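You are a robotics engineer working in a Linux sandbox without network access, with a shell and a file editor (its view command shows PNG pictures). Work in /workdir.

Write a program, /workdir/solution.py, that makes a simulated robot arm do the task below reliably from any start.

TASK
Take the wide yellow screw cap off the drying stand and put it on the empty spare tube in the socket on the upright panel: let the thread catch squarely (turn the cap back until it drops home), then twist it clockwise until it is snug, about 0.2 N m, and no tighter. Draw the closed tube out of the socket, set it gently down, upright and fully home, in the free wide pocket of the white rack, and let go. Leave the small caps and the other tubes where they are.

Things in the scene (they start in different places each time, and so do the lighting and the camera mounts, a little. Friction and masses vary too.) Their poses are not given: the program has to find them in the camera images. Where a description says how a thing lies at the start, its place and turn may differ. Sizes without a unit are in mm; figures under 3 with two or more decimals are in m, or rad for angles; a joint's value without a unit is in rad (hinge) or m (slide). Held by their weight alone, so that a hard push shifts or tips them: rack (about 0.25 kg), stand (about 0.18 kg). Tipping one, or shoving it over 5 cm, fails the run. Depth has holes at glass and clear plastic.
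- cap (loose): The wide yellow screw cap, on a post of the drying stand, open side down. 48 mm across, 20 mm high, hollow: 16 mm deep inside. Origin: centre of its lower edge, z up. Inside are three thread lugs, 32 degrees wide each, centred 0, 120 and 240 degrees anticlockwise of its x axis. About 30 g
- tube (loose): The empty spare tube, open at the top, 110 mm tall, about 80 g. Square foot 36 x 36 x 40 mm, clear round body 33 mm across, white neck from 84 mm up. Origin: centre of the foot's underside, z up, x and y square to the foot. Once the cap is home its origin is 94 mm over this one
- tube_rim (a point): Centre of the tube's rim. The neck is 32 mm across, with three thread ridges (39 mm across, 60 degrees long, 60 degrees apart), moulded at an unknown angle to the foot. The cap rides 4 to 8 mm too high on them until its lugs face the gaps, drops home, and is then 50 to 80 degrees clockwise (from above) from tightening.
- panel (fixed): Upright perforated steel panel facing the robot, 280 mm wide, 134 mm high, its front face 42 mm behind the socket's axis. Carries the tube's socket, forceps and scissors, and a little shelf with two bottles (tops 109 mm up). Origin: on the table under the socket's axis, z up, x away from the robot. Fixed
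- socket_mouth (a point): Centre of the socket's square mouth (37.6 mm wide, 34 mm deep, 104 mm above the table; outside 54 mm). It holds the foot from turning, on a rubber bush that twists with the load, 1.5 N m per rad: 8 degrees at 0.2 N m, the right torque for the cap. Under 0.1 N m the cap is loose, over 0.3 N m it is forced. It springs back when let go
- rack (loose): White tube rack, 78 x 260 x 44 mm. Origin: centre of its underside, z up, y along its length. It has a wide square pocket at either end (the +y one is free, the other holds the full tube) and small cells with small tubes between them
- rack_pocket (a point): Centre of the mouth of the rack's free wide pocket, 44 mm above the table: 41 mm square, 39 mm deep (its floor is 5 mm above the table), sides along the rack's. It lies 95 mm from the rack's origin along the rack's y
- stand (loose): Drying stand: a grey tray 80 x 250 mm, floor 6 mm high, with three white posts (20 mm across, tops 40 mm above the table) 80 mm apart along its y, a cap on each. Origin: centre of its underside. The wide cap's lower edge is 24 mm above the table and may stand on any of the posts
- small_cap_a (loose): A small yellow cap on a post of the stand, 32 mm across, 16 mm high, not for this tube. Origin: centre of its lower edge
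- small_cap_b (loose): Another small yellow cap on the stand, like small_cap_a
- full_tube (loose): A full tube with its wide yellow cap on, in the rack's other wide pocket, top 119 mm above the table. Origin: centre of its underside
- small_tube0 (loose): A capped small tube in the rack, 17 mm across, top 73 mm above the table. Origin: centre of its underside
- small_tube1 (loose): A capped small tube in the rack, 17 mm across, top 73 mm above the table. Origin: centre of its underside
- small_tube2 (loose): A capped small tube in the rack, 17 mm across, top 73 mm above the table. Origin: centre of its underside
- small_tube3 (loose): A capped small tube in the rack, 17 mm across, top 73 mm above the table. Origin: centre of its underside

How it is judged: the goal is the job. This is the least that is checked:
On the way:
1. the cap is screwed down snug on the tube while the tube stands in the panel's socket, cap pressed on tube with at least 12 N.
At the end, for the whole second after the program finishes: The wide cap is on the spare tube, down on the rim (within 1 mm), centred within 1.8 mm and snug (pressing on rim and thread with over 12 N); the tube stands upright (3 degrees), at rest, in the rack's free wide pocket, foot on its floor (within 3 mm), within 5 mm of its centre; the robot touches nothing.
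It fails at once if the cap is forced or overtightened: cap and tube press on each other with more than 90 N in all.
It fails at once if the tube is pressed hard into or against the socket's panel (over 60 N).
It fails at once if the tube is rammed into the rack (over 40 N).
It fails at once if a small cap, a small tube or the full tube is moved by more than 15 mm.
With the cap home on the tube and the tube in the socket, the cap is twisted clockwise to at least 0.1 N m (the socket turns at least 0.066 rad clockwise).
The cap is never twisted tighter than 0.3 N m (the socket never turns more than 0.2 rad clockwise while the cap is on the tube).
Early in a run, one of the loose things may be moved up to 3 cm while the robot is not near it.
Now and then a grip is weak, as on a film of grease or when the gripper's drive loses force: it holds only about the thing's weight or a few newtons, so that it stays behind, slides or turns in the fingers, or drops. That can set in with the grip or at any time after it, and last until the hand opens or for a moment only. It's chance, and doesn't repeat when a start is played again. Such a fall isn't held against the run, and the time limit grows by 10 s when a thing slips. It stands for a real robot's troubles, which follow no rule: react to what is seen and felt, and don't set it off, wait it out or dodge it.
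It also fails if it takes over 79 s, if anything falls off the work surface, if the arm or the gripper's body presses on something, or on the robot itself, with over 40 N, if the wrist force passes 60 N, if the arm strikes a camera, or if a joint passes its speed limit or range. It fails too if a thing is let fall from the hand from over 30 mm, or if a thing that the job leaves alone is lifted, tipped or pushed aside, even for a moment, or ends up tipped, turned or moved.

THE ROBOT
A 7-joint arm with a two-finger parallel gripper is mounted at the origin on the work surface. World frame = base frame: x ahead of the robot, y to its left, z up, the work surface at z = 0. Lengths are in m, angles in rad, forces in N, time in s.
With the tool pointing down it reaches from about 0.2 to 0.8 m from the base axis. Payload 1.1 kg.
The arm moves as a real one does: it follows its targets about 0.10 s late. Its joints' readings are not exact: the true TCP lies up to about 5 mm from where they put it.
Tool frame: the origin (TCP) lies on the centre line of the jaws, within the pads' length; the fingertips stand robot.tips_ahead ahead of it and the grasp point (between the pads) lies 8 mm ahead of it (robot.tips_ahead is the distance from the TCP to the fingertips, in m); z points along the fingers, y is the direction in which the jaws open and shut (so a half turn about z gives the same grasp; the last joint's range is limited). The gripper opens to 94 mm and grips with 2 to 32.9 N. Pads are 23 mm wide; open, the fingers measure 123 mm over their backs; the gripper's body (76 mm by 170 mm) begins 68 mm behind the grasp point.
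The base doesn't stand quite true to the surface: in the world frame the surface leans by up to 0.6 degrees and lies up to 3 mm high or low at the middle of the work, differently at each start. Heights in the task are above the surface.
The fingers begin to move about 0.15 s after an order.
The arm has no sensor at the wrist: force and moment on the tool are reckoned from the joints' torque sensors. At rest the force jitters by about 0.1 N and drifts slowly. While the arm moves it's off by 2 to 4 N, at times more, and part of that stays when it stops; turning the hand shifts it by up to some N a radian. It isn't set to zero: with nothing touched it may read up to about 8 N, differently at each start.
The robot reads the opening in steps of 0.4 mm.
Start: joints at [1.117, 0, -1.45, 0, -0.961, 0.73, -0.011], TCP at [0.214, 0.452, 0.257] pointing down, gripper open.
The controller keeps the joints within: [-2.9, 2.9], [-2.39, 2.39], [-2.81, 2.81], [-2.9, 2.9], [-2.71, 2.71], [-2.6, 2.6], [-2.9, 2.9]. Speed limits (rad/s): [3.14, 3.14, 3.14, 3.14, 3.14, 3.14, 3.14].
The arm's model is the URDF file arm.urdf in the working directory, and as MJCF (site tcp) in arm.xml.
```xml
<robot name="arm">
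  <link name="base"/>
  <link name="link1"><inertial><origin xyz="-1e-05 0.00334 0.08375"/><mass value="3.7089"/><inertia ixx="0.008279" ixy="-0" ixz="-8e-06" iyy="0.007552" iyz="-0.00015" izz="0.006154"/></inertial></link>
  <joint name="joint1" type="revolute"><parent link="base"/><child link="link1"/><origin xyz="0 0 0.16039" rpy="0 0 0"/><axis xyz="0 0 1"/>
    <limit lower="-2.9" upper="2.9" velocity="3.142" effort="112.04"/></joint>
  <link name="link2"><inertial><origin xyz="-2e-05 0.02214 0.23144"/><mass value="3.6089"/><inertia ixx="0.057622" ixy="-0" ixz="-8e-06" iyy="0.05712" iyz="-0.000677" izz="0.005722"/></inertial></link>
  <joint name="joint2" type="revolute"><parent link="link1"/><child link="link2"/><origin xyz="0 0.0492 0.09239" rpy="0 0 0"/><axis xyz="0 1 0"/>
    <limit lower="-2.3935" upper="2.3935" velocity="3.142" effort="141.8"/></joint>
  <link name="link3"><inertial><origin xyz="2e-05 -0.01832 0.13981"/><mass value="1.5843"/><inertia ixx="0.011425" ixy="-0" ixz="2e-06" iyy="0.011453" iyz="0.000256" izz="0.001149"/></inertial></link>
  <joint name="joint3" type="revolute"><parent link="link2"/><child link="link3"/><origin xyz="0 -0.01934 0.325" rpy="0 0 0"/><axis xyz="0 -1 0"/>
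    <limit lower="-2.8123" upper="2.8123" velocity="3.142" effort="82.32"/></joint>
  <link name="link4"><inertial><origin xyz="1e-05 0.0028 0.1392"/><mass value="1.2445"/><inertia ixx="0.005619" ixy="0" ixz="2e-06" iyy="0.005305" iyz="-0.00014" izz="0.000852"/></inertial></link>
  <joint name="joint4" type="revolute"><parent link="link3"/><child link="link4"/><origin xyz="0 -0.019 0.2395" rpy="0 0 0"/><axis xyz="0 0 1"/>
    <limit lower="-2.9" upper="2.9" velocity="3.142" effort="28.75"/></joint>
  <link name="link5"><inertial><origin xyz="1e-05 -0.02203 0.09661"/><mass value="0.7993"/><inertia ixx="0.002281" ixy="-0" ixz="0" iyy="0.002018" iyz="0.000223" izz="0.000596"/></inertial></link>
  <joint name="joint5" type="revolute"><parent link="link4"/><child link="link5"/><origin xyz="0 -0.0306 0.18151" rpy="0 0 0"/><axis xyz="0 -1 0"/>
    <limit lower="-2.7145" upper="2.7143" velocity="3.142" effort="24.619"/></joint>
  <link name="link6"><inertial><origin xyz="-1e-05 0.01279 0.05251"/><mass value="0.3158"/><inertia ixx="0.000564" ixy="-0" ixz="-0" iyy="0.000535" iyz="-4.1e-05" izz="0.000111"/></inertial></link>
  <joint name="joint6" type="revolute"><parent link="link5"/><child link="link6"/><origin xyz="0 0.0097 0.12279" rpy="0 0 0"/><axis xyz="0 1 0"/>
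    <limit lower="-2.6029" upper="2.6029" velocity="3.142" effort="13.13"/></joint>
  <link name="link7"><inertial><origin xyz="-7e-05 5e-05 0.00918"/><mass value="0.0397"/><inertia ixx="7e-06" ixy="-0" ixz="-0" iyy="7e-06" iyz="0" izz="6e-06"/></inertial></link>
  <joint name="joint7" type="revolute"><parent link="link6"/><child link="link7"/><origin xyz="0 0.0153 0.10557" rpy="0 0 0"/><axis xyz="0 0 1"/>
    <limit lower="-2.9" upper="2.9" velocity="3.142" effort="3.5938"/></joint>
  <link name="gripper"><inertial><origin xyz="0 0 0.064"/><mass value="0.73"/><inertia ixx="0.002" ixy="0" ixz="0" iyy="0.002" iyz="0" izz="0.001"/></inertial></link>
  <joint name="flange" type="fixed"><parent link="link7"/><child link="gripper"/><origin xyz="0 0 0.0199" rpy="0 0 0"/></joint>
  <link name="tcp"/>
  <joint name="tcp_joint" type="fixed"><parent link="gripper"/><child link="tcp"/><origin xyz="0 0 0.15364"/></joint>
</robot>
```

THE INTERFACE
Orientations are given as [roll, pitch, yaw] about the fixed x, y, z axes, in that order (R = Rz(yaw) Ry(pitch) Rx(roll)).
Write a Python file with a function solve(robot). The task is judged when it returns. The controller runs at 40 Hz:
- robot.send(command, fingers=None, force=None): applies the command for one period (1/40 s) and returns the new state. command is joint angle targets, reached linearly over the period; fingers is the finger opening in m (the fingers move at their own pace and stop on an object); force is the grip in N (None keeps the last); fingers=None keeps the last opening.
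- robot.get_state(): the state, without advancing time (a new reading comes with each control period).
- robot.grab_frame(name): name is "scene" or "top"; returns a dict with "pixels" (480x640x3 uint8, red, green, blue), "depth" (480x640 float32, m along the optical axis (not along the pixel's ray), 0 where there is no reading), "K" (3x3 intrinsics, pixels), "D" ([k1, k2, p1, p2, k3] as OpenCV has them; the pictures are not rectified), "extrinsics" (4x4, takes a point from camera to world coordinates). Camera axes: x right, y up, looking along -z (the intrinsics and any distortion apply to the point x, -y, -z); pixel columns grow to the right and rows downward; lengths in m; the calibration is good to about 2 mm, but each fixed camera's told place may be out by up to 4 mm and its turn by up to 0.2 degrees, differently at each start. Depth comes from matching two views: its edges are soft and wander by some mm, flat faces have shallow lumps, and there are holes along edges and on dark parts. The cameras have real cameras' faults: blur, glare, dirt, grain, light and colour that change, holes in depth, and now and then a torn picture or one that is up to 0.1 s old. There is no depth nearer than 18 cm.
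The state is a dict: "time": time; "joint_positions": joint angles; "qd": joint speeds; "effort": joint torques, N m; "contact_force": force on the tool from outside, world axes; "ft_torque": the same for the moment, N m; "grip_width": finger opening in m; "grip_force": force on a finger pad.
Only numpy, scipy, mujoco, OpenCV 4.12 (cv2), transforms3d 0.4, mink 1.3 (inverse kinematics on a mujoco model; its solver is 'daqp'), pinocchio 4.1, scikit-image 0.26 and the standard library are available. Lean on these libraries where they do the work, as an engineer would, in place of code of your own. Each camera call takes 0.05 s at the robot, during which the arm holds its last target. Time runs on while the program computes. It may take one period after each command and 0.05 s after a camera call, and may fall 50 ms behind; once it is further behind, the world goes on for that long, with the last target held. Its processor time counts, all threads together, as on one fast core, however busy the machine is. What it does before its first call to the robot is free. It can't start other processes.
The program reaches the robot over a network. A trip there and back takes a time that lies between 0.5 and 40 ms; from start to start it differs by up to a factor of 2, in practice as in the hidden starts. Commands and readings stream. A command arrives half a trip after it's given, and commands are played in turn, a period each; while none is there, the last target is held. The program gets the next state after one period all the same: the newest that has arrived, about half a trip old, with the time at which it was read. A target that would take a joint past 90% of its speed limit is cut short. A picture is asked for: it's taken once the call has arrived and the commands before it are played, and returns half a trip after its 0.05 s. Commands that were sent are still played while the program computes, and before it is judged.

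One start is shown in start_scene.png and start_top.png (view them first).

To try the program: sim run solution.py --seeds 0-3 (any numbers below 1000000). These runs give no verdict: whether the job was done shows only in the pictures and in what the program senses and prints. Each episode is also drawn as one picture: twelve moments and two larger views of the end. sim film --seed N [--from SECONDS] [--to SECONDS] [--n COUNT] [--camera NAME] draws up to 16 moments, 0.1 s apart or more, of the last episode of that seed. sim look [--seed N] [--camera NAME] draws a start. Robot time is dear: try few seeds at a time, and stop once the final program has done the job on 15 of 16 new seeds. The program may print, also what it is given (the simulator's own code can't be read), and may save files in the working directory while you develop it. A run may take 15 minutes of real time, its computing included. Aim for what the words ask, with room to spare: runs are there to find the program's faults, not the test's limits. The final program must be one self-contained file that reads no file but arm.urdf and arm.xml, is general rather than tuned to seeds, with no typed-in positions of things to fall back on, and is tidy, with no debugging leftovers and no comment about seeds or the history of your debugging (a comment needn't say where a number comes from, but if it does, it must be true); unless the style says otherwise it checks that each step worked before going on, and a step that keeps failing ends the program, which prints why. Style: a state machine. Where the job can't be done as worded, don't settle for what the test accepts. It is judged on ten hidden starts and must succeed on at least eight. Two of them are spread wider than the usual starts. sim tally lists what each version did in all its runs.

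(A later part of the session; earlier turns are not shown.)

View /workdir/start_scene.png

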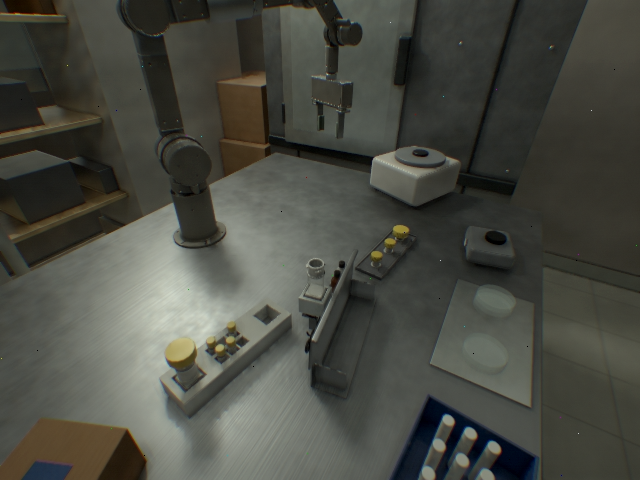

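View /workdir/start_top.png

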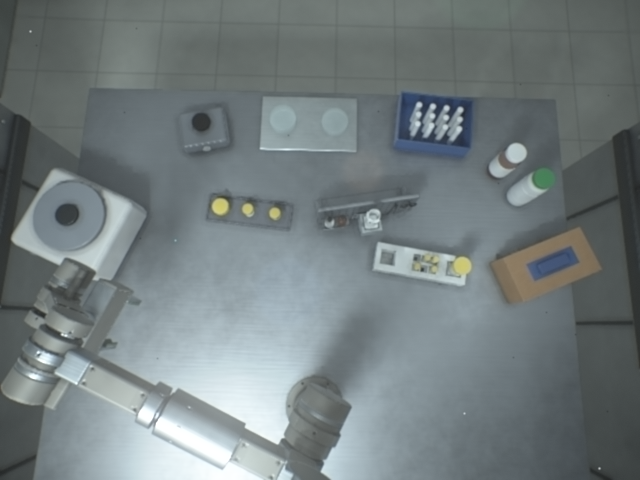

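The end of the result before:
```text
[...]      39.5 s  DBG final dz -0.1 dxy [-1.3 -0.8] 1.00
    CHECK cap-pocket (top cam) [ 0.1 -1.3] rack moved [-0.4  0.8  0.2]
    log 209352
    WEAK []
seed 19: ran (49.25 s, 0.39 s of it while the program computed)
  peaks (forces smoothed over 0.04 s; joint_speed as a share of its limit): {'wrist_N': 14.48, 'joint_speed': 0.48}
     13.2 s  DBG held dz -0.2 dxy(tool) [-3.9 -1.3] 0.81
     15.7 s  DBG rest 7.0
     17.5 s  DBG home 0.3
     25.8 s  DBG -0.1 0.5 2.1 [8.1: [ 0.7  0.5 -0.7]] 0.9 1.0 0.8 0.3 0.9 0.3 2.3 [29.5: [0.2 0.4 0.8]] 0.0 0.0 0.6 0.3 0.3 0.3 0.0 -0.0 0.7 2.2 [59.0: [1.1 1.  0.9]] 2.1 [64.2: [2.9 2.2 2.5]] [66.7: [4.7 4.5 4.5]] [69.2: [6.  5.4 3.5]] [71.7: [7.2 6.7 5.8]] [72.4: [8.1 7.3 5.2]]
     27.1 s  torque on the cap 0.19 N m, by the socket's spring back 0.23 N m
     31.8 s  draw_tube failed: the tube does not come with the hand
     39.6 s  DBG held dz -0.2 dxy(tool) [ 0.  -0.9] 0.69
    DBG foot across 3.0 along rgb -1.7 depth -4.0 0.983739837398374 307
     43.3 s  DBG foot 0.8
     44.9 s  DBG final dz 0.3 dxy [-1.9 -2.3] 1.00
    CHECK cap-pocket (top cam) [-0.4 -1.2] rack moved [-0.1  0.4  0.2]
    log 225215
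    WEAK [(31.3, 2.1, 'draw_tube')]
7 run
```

```bash
cd /workdir; sed -n '/^def pointing_down/,$p' solution.py
```

```text
def pointing_down(yaw):
    c, s = np.cos(yaw), np.sin(yaw)
    return np.array([[c, s, 0], [s, -c, 0], [0, 0, -1.0]])


def yaw_range(xy):
    """The hand's yaws, not wrapped, that the last joint allows at xy."""
    return bearing(xy) - np.pi + np.array([-WRIST_LIMIT, WRIST_LIMIT])


class Arm:
    """Cartesian moves of the hand. Positions are in the scene camera's frame: joints' TCP + `shift`."""

    def __init__(self, robot):
        model = mujoco.MjModel.from_xml_path("arm.xml")
        self.target, self.actual = mink.Configuration(model), mink.Configuration(model)
        self.task = mink.FrameTask("tcp", "site", position_cost=1.0, orientation_cost=0.5, lm_damping=1e-3)
        self.posture = mink.PostureTask(model, cost=3e-3 * np.array([0, 0, 0, 1, 1, 1, 0]))
        self.limits = [mink.ConfigurationLimit(model)]
        self.robot, self.state = robot, robot.get_state()
        joints = np.array(self.state["joint_positions"])
        self.target.update(joints)
        self.posture.set_target(joints)
        self.shift = np.zeros(3)
        self.goal, R = self.pose_by_joints()
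        self.yaw = joints[0] - joints[6] - np.pi
        self.holding = False
        self.cap_in_hand = np.zeros(3)  # centre of the held cap's top, in the tool frame
        self.felt = deque(maxlen=10)
        self.pad_forces = deque(maxlen=3)

    def pose_by_joints(self):
        self.actual.update(np.array(self.state["joint_positions"]))
        pose = self.actual.get_transform_frame_to_world("tcp", "site")
        return pose.translation().copy(), pose.rotation().as_matrix()

    def position(self):
        return self.pose_by_joints()[0] + self.shift

    def actual_yaw(self):
        return self.yaw + np.angle(np.exp(1j * (bearing(self.pose_by_joints()[1][:, 0]) - self.yaw)))

    def correct(self, shift):
        """Take a new calibration without moving."""
        self.goal, self.shift = self.goal + shift - self.shift, shift

    def push(self, samples=2):
        """The upward force on the hand, not zeroed."""
        return np.mean(list(self.felt)[-samples:])


    def grip_is_weak(self):
        return max(self.pad_forces) < 0.85 * GRIP_FORCE

    def step(self, move=(0, 0, 0), turn=0.0, fingers=None, force=None):
        """One control period, in which the target moves and turns by the given amounts."""
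        self.goal, self.yaw = self.goal + move, self.yaw + turn
        rotation = mink.SO3.from_matrix(pointing_down(self.yaw))
        self.task.set_target(mink.SE3.from_rotation_and_translation(rotation, self.goal - self.shift))
        for _ in range(2):
            change = mink.solve_ik(self.target, [self.task, self.posture], 1.0, "daqp", limits=self.limits)
            self.target.integrate_inplace(change, 1.0)
        self.state = self.robot.send(self.target.q, fingers, force)
        self.felt.append(self.state["contact_force"][2])
        self.pad_forces.append(self.state["grip_force"])
        if self.holding and self.state["grip_width"] < 2 * CAP_R - 0.008:
            self.holding = False
            raise GripLost

    def wait(self, seconds):
        for _ in range(round(seconds / PERIOD)):
            self.step()

    def move(self, position, yaw=None, speed=0.35):
        """A minimum-jerk move that swings round the base rather than cutting across it."""
        def polar(p, yaw):
            return np.array([np.hypot(p[0], p[1]), bearing(p), p[2], yaw])

        start, end = polar(self.goal, self.yaw), polar(position, self.yaw if yaw is None else yaw)
        _, swing, _, turn = end - start
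        duration = 0.4 + max(np.linalg.norm(position - self.goal) / speed, abs(turn - swing) / 1.3, abs(swing))
        for u in np.linspace(0, 1, round(duration / PERIOD) + 1)[1:]:
            radius, angle, z, yaw = start + (end - start) * u ** 3 * (10 - 15 * u + 6 * u * u)
            self.step(np.array([radius * np.cos(angle), radius * np.sin(angle), z]) - self.goal, yaw - self.yaw)

    def move_to_z(self, z, speed=0.25):
        self.move(np.r_[self.goal[:2], z], speed=speed)

    def settle(self, timeout=0.8):
        """Wait until the hand has caught up with its target."""
        self.wait(0.2)
        for _ in range(round(timeout / PERIOD)):
            if np.linalg.norm(self.position() - self.goal) < 0.0007:
                break
            self.step()

    def lower(self, z, speed, limit, zero):
        """Go down to z unless the force rises `limit` over `zero` first; says whether it did."""
        while self.position()[2] > z + 0.0005:
            if self.push() - zero > limit:
                return True
            if self.goal[2] < z - 0.004:
                break
            self.step((0, 0, -speed * PERIOD))
        return False

    def ease_down(self, position):
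        """Reach a position with a slow last stretch straight down, which leaves no error from stiction."""
        self.move(position + [0, 0, 0.005])
        for _ in range(14):
            self.step((0, 0, -0.005 / 14))
        self.wait(0.1)

    def lift_out(self, distance, speed):
        """Lift the held thing off its seat. If it sticks or the grip weakens, set it back and return False."""
        seat, zero = self.goal[2], self.push(6)
        while self.position()[2] < seat + distance:
            if self.grip_is_weak() or zero - self.push() > 20:
                self.move_to_z(seat)
                return False
            moving = self.position()[2] > seat + 0.002  # the joints break loose one by one
            self.step((0, 0, (speed if moving else 0.012) * PERIOD))
        return True

    def press(self, depth):
        """Hold the target this far below the hand: the arm's own give makes the force."""
        self.goal = np.r_[self.goal[:2], self.position()[2] - depth]

    def twist(self, angle, steps=1, rise=0.0):
        """Turn about the held cap's axis, which may lie a little off the hand's."""
        for _ in range(steps):
            orbit = (pointing_down(self.yaw) - pointing_down(self.yaw + angle / steps)) @ self.cap_in_hand
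            self.step(orbit + [0, 0, rise / steps], angle / steps)

    def set_fingers(self, opening):
        """Open or close, and wait until the fingers have stopped."""
        self.holding = False
        self.step(fingers=opening, force=GRIP_FORCE)
        widths = deque(maxlen=5)
        self.wait(0.25)
        for _ in range(60):
            self.step()
            widths.append(self.state["grip_width"])
            if len(widths) == widths.maxlen and np.ptp(widths) < 0.0005:
                break

    def grip_cap(self):
        """Close the fingers; says whether they hold something as wide as the cap."""
        self.set_fingers(0.0)
        self.holding = abs(self.state["grip_width"] - 2 * CAP_R) < 0.004
        return self.holding


# ---------------------------------------------------------------- the job

class Job:
    """The state machine. Each state is a method that returns the next state or raises StepFailed."""

    TRIES = 4

    def __init__(self, robot):
        self.robot, self.arm = robot, Arm(robot)
        self.cameras = {}
        self.registration = None
        self.obstacles = np.empty((0, 3))   # x, y, height
        self.cap_xy = self.cap_top = None
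        self.rim_xy = self.panel_yaw = self.rack = None
        self.foot_yaw_in_hand = None        # the foot's yaw less the hand's
        self.foot_offset = np.zeros(2)
        self.push_zero = 0.0
        self.turned = 0.0
        self.snug = False

    def run(self):
        state, failures = self.survey, Counter()
        while state:
            self.say(state.__name__)
            try:
                state = state()
                continue
            except GripLost:
                failure = StepFailed("the cap slipped out of the fingers", self.find_lost)
            except StepFailed as error:
                failure = error
            self.say(f"{state.__name__} failed: {failure}")
            failures[state.__name__] += 1
            if failure.state is None or failures[state.__name__] >= self.TRIES:
                self.say(f"giving up: {failure}")
                return
            state = failure.state
        self.say("done")

    def say(self, text):
        print(f"{self.arm.state['time']:5.1f} s  {text}")

    # ---- helpers

    def look(self, name, count=4):
        frames = [self.robot.grab_frame(name) for _ in range(count)]
        if name not in self.cameras:
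            self.cameras[name] = Camera(frames[0])
        return View(self.cameras[name], frames)

    def point(self, xy, height):
        return self.cameras["scene"].at_height(xy, height)

    def height_of(self, point):
        return point[2] - self.point(point[:2], 0)[2]

    def hand_for_cap(self, xy, top, yaw):
        """Where the TCP must be for the held cap's top to be at xy and that height."""
        return self.point(xy, top) - pointing_down(yaw) @ self.arm.cap_in_hand

    def held_cap(self):
        """Centre and top height of the held cap, going by the arm."""
        top = self.arm.position() + pointing_down(self.arm.yaw) @ self.arm.cap_in_hand
        return top[:2], self.height_of(top)

    def rise(self, height=TRAVEL_H):
        if self.height_of(self.arm.goal) < height - 0.003:
            self.arm.move_to_z(self.point(self.arm.goal[:2], height)[2])

    def swing_to(self, xy):
        """Travel to xy, bringing the wrist to the middle of its range."""
        self.arm.move(self.point(xy, TRAVEL_H), np.mean(yaw_range(xy)))
        self.arm.wait(0.1)

    def viewing_yaws(self, xy):
        """Yaws at which the scene camera sees two faces of the housing and between the fingers."""
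        low, high = yaw_range(xy)
        towards = bearing(self.cameras["scene"].origin[:2] - xy)
        yaws = (towards + np.pi * np.arange(-3, 3)[:, None] + np.radians([-35, 35])).ravel()
        return yaws[(yaws > low) & (yaws < high)]

    def search_pattern(self, xy, step):
        """Offsets to try: none, then along the scene camera's line of sight, where it sees worst, then the rest."""
        sight = bearing(self.cameras["scene"].origin[:2] - xy)
        return [np.zeros(2)] + [rot2(sight + angle)[:, 0] * step for angle in np.radians([0, 180, 60, 240, 120, 300])]

    def clearance(self, xy, tcp_height, yaw):
        """How far the open hand stays from the other things when it comes down at xy."""
        local = (self.obstacles[:, :2] - xy) @ pointing_down(yaw)[:2, :2]
        others = np.linalg.norm(local, axis=1) > CAP_R + 0.018
        parts = [((0, 0), (0.024, 0.087), 0.06), ((-0.04, 0), (0.02, 0.018), 0.055),
                 ((0, 0), (0.013, OPENING / 2 + 0.016), -self.robot.tips_ahead)]
        least = 0.02
        for centre, half, underside in parts:
            tall = local[others & (self.obstacles[:, 2] > tcp_height + underside - 0.003)]
            least = np.linalg.norm(np.maximum(abs(tall - centre) - half, 0), axis=1).min(initial=least)
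        return least

    def clearest_yaw(self, xy, tcp_height, yaws, preferred):
        """Of the yaws that the wrist allows, the one with room to spare that is nearest the preferred."""
        low, high = yaw_range(xy)
        return max((yaw for yaw in yaws if low < yaw < high),
                   key=lambda yaw: self.clearance(xy, tcp_height, yaw) - 0.002 * abs(yaw - preferred))

    def note_obstacles(self, top):
        tall = top.bench & (top.height > 0.016) & (top.height < 0.2)
        self.obstacles = np.c_[self.registration.point(top.points[tall][:, :2]), top.height[tall]]

    def calibrate_hand(self):
        """Measure where the hand really is; returns the scene camera's view."""
        self.arm.settle()
        scene = self.look("scene", 5)
        self.arm.step()
        self.arm.correct(fit_housing(scene, *self.arm.pose_by_joints(), self.arm.shift))
        self.say(f"DBG shift {self.arm.shift*1e3}")
        return scene

    def check_held_cap(self, scene, tolerance, trust):
        """See that the cap sits in the fingers as it was gripped, and allow for it if it has slid."""
        xy, top = self.held_cap()
        found = cap_top_near(scene, xy, top, 0.025)
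        if found is None:
            self.say("the held cap is hidden from the camera")
            return
        seen_top = found[1] if abs(found[1] - top) > tolerance else top
        seen_xy, share = fit_cap(scene, xy, seen_top)
        self.say(f"DBG held dz {(found[1]-top)*1e3:.1f} dxy(tool) {(seen_xy-xy)@pointing_down(self.arm.yaw)[:2,:2]*1e3} {share:.2f}")
        slip = np.r_[seen_xy - xy, seen_top - top] @ pointing_down(self.arm.yaw)
        if seen_top != top:
            self.say(f"the cap has slid {1000 * slip[2]:.0f} mm along the fingers")
        self.arm.cap_in_hand = self.arm.cap_in_hand + slip * [trust * (share > 0.4), 0, 1]

    def measure_rack(self, top, scene):
        """The rack's pose from both cameras, or None if too little of it is in view."""
        rough = find_rack(top)
        if rough is None:
            return None
        pose, share = fit_rack(top, rough)
        if share < 0.45:
            return None
        pose = self.registration.pose(pose)
        second, share = fit_rack(scene, pose, 0.003)
        self.say(f"DBG rack T-S {(rack_point(pose,POCKET_Y)-rack_point(second,POCKET_Y))*1e3} {share:.2f}")
        return (pose + second) / 2 if share > 0.6 else pose

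    def update_rack(self, top, scene):
        """Keep the first, unobstructed measurement unless the rack has been moved since."""
        pose = self.measure_rack(top, scene)
        if pose is not None:
            pose[2] -= np.pi * np.round((pose[2] - self.rack[2]) / np.pi)
            moved = np.linalg.norm(rack_point(pose, POCKET_Y) - rack_point(self.rack, POCKET_Y))
            self.say(f"DBG rack moved {moved*1e3:.1f}")
            if moved > 0.002 or abs(np.sin(pose[2] - self.rack[2])) > 0.02:
                self.say(f"the rack has moved {1000 * moved:.0f} mm")
                self.rack = pose

    def wide_caps(self, top):
        """The wide caps in the top view, leaving out the rack's own tubes: (xy, top height) of each."""
        def in_rack(xy, height):
            x, y = (self.registration.point(xy) - self.rack[:2]) @ rot2(self.rack[2])
            return height > RACK_H + 0.008 and abs(x) < RACK_HALF[0] and -RACK_HALF[1] < y < POCKET_Y - 0.035

        return [(xy, height) for xy, height, width in yellow_things(top)
                if 0.038 < width < 0.06 and not in_rack(xy, height)]

    def follow_press(self, press):
        """The vertical step that keeps the cap pressed down with about `press` newtons."""
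        speed = np.clip(0.003 * (self.arm.push() - self.push_zero - press), -0.02, 0.03)
        lead = self.arm.goal[2] - self.arm.position()[2]
        return np.clip(speed * PERIOD, -0.007 - lead, 0.005 - lead)

    def read_socket(self, count):
        return [self.gauge.read(self.robot.grab_frame("scene")) for _ in range(count)]

    def working_yaw(self):
        """A viewing yaw at the tube from which the wrist has room to turn both ways."""
< truncated lines 330-363 >
... if self.rack is None or not self.wide_caps(top):
            raise StepFailed("the rack or the wide cap is not in sight", self.survey)
        self.cap_xy = self.registration.point(self.wide_caps(top)[0][0])
        return self.find_cap

    def find_cap(self):
        """Look at the cap again from close by, with the arm to one side of the top camera's line of sight."""
        side = bearing(self.cap_xy)
        vantage = rot2(np.copysign(np.clip(0.75 - abs(side), 0, 0.25), side)) @ self.cap_xy
        yaw = min(self.viewing_yaws(self.cap_xy), key=lambda yaw: abs(yaw - np.mean(yaw_range(self.cap_xy))))
        self.rise()
        self.arm.step(fingers=OPENING)
        self.arm.move(self.point(vantage, TRAVEL_H), yaw)
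        self.arm.wait(0.1)
        top = self.look("top")
        caps = self.wide_caps(top)
        if not caps:
            raise StepFailed("the wide cap is not in sight", self.find_lost)
        xy, height = min(caps, key=lambda cap: np.linalg.norm(cap[0] - self.cap_xy))
        self.cap_top = CAP_ON_STAND_H if abs(height - CAP_ON_STAND_H) < 0.007 else height
        self.cap_xy = self.registration.point(fit_cap(top, xy, self.cap_top)[0])
        self.note_obstacles(top)
        return self.pick_cap

    def pick_cap(self):
        """Centre the hand on the cap, come down round it and grip it."""
        arm, tips = self.arm, self.robot.tips_ahead
        grip_h = max(self.cap_top - CAP_H - 0.006, 0.004) + tips
        hover_h = self.cap_top + tips + 0.025
        yaw = self.clearest_yaw(self.cap_xy, hover_h, self.viewing_yaws(self.cap_xy), arm.yaw)
        while self.clearance(self.cap_xy, hover_h, yaw) < 0.015 and hover_h < TRAVEL_H:
            hover_h += 0.02
        arm.move(self.point(self.cap_xy, TRAVEL_H), yaw)
        arm.move(self.point(self.cap_xy, hover_h))
        scene = self.calibrate_hand()

        found = cap_top_near(scene, self.cap_xy, self.cap_top, 0.03)
        if found is not None:
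            xy, share = fit_cap(scene, found[0], self.cap_top, reach=0.012)
            self.say(f"DBG cap S-T {(xy-self.cap_xy)*1e3} {share:.2f} {found[1]*1e3:.1f}")
            if share > 0.6 and np.linalg.norm(xy - self.cap_xy) > 0.006:
                raise StepFailed("the cap has been moved", self.find_cap)

        yaw = self.clearest_yaw(self.cap_xy, grip_h, arm.yaw + np.radians(np.arange(-180, 180, 10)), arm.yaw)
        self.say(f"DBG clearance {self.clearance(self.cap_xy, grip_h, yaw)} turn {yaw-arm.yaw}")
        arm.move(self.point(self.cap_xy, self.cap_top + tips + 0.012), yaw)
        arm.wait(0.1)
        if arm.lower(self.point(self.cap_xy, grip_h + 0.008)[2], 0.04, 7, arm.push(4)):
            raise StepFailed("the fingers met something on the way down", self.find_cap)
        arm.lower(self.point(self.cap_xy, grip_h)[2], 0.015, 7, arm.push(4))
        if not arm.grip_cap():
            arm.set_fingers(OPENING)
            raise StepFailed("the fingers did not close on the cap", self.find_cap)
        self.arm.cap_in_hand = np.array([0, 0, self.height_of(arm.position()) - self.cap_top])
        if not arm.lift_out(0.014, 0.05):
            arm.set_fingers(OPENING)
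            raise StepFailed("the grip on the cap is weak", self.find_cap)
        return self.bring_cap

    def bring_cap(self):
        """Carry the cap to just over the tube's rim."""
        arm = self.arm
        self.rise()
        yaw = self.working_yaw()
        arm.move(self.point(self.rim_xy, TRAVEL_H), yaw)
        arm.move(self.hand_for_cap(self.rim_xy, RIM_H + CAP_H + 0.018, yaw))
        self.check_held_cap(self.calibrate_hand(), 0.003, 0.7)
        arm.move(self.hand_for_cap(self.rim_xy, RIM_H + CAP_H + 0.005, yaw))
        return self.lower_cap

    def lower_cap(self):
        """Lower the cap over the neck until it rests on the thread or on the rim."""
        arm = self.arm
        for offset in self.search_pattern(self.rim_xy, 0.0025):
            arm.move(self.hand_for_cap(self.rim_xy + offset, RIM_H + CAP_H + 0.003, arm.yaw))
            arm.wait(0.15)
            self.push_zero = arm.push(6)
            arm.lower(self.hand_for_cap(self.rim_xy, CAP_HOME_H - 0.004, arm.yaw)[2], 0.012, 4, self.push_zero)
            arm.wait(0.3)
            self.say(f"DBG rest {(self.held_cap()[1]-CAP_HOME_H)*1e3:.1f}")
            if self.held_cap()[1] < CAP_HOME_H + 0.0105:
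                return self.catch_thread
            self.say("the cap is standing on the rim: trying beside it")
            arm.move_to_z(arm.position()[2] + 0.006)
        raise StepFailed("the cap does not go over the neck", self.bring_cap)

    def catch_thread(self):
        """Press lightly and turn the cap back until it drops home."""
        arm = self.arm
        last_yaw = min(yaw_range(self.rim_xy)[1], arm.yaw + np.radians(150))
        while self.held_cap()[1] > CAP_HOME_H + 0.002:
            if arm.grip_is_weak():
                raise StepFailed("the grip on the cap is weak", self.regrip_cap)
            if arm.yaw > last_yaw:
                raise StepFailed("the cap did not drop home", self.regrip_cap)
            riding = arm.push() - self.push_zero > 2.5
            arm.twist(np.radians(25 if riding else 4) * PERIOD, rise=self.follow_press(6))
        arm.lower(self.hand_for_cap(self.rim_xy, CAP_HOME_H - 0.004, arm.yaw)[2], 0.012, 3, self.push_zero)
        self.say(f"DBG home {(self.held_cap()[1]-CAP_HOME_H)*1e3:.1f}")
        if self.held_cap()[1] < CAP_HOME_H - 0.002:
            raise StepFailed("the cap has slid up in the fingers", self.regrip_cap)
        self.turned = 0.0
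        return self.tighten

    def tighten(self):
        """Twist clockwise in small steps until the socket has yielded by the snug angle, and let go.

        The felt torque drifts by as much as the snug torque while the arm moves, so the camera is the
        gauge, with the hand's own turn since the thread bit as a second opinion. The socket's spring
        back as the fingers open then confirms that the load was real.
        """
        arm, start = self.arm, self.arm.yaw
        last_yaw = max(yaw_range(self.rim_xy)[0], start - np.radians(115))
        unloaded, seen, bite = deque(self.read_socket(5), maxlen=12), 0.0, None
        hist=[]
        while arm.yaw > last_yaw and not arm.grip_is_weak():
            if self.held_cap()[1] < CAP_HOME_H - 0.004:
                raise StepFailed("the cap has slid up in the fingers", self.regrip_cap)
            arm.press(0.0013)
            if seen < np.radians(1.5):
                arm.twist(-np.radians(2.7), 4)
                reading = self.read_socket(1)[0]
            else:
                arm.wait(0.12)
                reading = np.median(self.read_socket(4), 0)
            at_rest, seen = seen >= np.radians(1.5), self.gauge.change(reading, unloaded)
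            hist.append('%.1f'%np.degrees(seen) if not at_rest else '[%.1f: %s]'%(np.degrees(start-arm.yaw),np.degrees(reading-np.median(unloaded,0))))
            if not at_rest or seen < np.radians(2.5):
                unloaded.append(reading)
                bite = None
            else:
                bite = bite or (arm.yaw, seen)
            if at_rest:
                reckoned = bite[1] + SOCKET_SHARE * (bite[0] - arm.yaw) if bite else seen
                to_go = SNUG_TWIST - max((seen + reckoned) / 2, max(seen, reckoned) - np.radians(1))
                if to_go < np.radians(0.35):
                    break
                arm.twist(-min(to_go / 0.8, np.radians(2.5)), 5)
        self.say('DBG '+' '.join(hist))

        arm.wait(0.15)
        loaded = np.median(self.read_socket(4), 0)
        arm.set_fingers(OPENING)
        torque, sprung_back = (SOCKET_STIFFNESS * self.gauge.change(loaded, without_load)
                               for without_load in (unloaded, self.read_socket(4)))
        self.turned += start - arm.yaw
        self.say(f"torque on the cap {torque:.2f} N m, by the socket's spring back {sprung_back:.2f} N m")
        if min(torque, sprung_back) < 0.55 * SNUG_TORQUE or torque + sprung_back < 1.5 * SNUG_TORQUE:
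            raise StepFailed("the cap is not snug yet", self.regrip_cap)
        if self.turned < np.radians(35):
            self.turned = np.inf
            raise StepFailed("the cap bound so early that it may be cross-threaded", self.regrip_cap)
        self.snug = True
        return self.regrip_cap

    def regrip_cap(self):
        """Let go of the cap on the tube, see how high it sits, and take a fresh, centred grip."""
        arm = self.arm
        arm.press(0)
        if arm.holding:
            arm.set_fingers(OPENING)
        if self.snug:
            yaw = min(self.viewing_yaws(self.rim_xy), key=lambda yaw: abs(yaw - arm.yaw))
        else:
            yaw = self.working_yaw()
        grip_h = CAP_HOME_H - CAP_H - 0.006 + self.robot.tips_ahead
        arm.move(self.point(self.rim_xy, grip_h + 0.018), yaw)
        scene = self.calibrate_hand()
        found = cap_top_near(scene, self.rim_xy, CAP_HOME_H + 0.005, 0.02)
        if found is None:
            raise StepFailed("the cap is not on the tube", self.find_lost)
        home = found[1] < CAP_HOME_H + 0.0028
        xy, share = fit_cap(scene, self.rim_xy, CAP_HOME_H)
        self.say(f"DBG cap on tube dz {(found[1]-CAP_HOME_H)*1e3:.1f} dxy {(xy-self.rim_xy)*1e3} {share:.2f}")
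        if self.snug:
            self.update_rack(self.look("top"), scene)
        arm.ease_down(self.point(self.rim_xy, grip_h + (0 if home else found[1] - CAP_HOME_H)))
        self.push_zero = arm.push(6)
        if not arm.grip_cap():
            raise StepFailed("the fingers did not close on the cap", self.regrip_cap)
        self.arm.cap_in_hand = np.array([0, 0, self.height_of(arm.position()) - (CAP_HOME_H if home else found[1])])
        if not home:
            self.snug = False
            return self.catch_thread
        return self.draw_tube if self.snug else self.tighten

    def draw_tube(self):
        """Lift the closed tube straight out of the socket."""
        arm = self.arm
        self.foot_yaw_in_hand = self.panel_yaw - arm.actual_yaw()
        if not arm.lift_out(0.028, 0.04):
            raise StepFailed("the tube does not come with the hand", self.regrip_cap)
        return self.bring_tube

    def bring_tube(self):
        """Carry the tube over the free pocket, square to it, and see where its foot hangs."""
        arm, pocket = self.arm, rack_point(self.rack, POCKET_Y)
        square = self.rack[2] - self.foot_yaw_in_hand + np.pi / 2 * np.arange(-12, 12)
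        yaw = self.clearest_yaw(pocket, TUBE_IN_RACK_H + self.arm.cap_in_hand[2], square, arm.yaw)
        self.rise(PANEL_H + CLOSED_TUBE_H + self.arm.cap_in_hand[2] + 0.015)
        arm.move(np.r_[pocket, arm.goal[2]], yaw)
        arm.move(self.hand_for_cap(pocket, RACK_H + CLOSED_TUBE_H + 0.03, yaw))
        scene = self.calibrate_hand()
        if fit_rim(scene, self.rim_xy) is not None:
            self.snug = False
            raise StepFailed("the cap came away without the tube", self.bring_cap)
        self.check_held_cap(scene, 0.006, 0.0)
        xy, top = self.held_cap()
        foot = fit_foot(scene, xy, top - CLOSED_TUBE_H, self.rack[2])
        self.foot_offset = np.zeros(2) if foot is None else foot - xy
        self.say(f"DBG offset {self.foot_offset*1e3}")
        return self.insert_tube

    def insert_tube(self):
        """Lower the foot into the pocket until it stands on the floor."""
        arm, pocket = self.arm, rack_point(self.rack, POCKET_Y)

        def hand(xy, foot_height):
            return self.hand_for_cap(xy - self.foot_offset, foot_height + CLOSED_TUBE_H, arm.yaw)

        for offset in self.search_pattern(pocket, 0.003):
            arm.move(hand(pocket + offset, RACK_H + 0.008))
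            arm.wait(0.1)
            zero = arm.push(6)
            self.say(f"DBG err {(arm.position()-arm.goal)*1e3}")
            if not arm.lower(hand(pocket, RACK_H - 0.006)[2], 0.012, 3.5, zero):
                break
            self.say("the foot met the pocket's edge: trying beside it")
            arm.move_to_z(arm.position()[2] + 0.008)
        else:
            self.rise(PANEL_H + CLOSED_TUBE_H)
            self.update_rack(self.look("top"), self.look("scene"))
            raise StepFailed("the foot does not go into the pocket", self.bring_tube)
        if not arm.lower(hand(pocket, POCKET_FLOOR_H + 0.008)[2], 0.025, 6, zero):
            arm.lower(hand(pocket, POCKET_FLOOR_H - 0.005)[2], 0.008, 3, arm.push(8))
        self.say(f"DBG foot {(self.held_cap()[1]-CLOSED_TUBE_H-POCKET_FLOOR_H)*1e3:.1f}")
        if self.held_cap()[1] > TUBE_IN_RACK_H + 0.005:
            arm.move(hand(pocket, RACK_H + 0.008))
            raise StepFailed("the foot stuck above the pocket's floor", self.insert_tube)
        found = cap_top_near(self.look("scene"), pocket, TUBE_IN_RACK_H + 0.015, 0.035)
        self.say(f'DBG pre {found and (found[1]-TUBE_IN_RACK_H)*1e3}')
        if found is not None and found[1] > TUBE_IN_RACK_H + 0.015:
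            self.arm.cap_in_hand[2] -= found[1] - self.held_cap()[1]
            raise StepFailed("the tube has slid up in the fingers", self.insert_tube)
        return self.let_go

    def let_go(self):
        """Open, back off, and see that the tube stands home in the pocket."""
        self.arm.press(0)
        self.arm.set_fingers(OPENING)
        self.rise(0.2)
        scene, pocket = self.look("scene"), rack_point(self.rack, POCKET_Y)
        home = TUBE_IN_RACK_H
        found = cap_top_near(scene, pocket, home, 0.02)
        if found is None or abs(found[1] - home) > 0.005:
            raise StepFailed("the tube is not seen home in the pocket", self.find_lost)
        xy, share = fit_cap(scene, pocket, home)
        self.say(f"DBG final dz {(found[1]-home)*1e3:.1f} dxy {(xy-pocket)*1e3} {share:.2f}")
        return None

    def find_lost(self):
        """Find out where the cap, or the closed tube, has ended up."""
        arm, pocket = self.arm, rack_point(self.rack, POCKET_Y)
        lost_at = arm.goal[:2]
        arm.set_fingers(OPENING)
        self.rise()
        if cap_top_near(self.look("scene"), self.rim_xy, CAP_HOME_H + 0.004, 0.012) is not None:
            arm.move(self.point(self.rim_xy, TRAVEL_H))
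            return self.regrip_cap
        for swing in (0.7, -0.7):
            self.swing_to(rot2(swing) @ lost_at * 0.42 / np.linalg.norm(lost_at))
            top = self.look("top")
            for xy, height in self.wide_caps(top):
                self.cap_xy = self.registration.point(xy)
                self.say(f"DBG found {self.cap_xy*1e3} {height}")
                if np.linalg.norm(self.cap_xy - pocket) < 0.01 and abs(height - TUBE_IN_RACK_H) < 0.005:
                    return None
                if not self.snug:
                    return self.find_cap
        raise StepFailed("the cap is nowhere to be seen")


def solve(robot):
    Job(robot).run()
```

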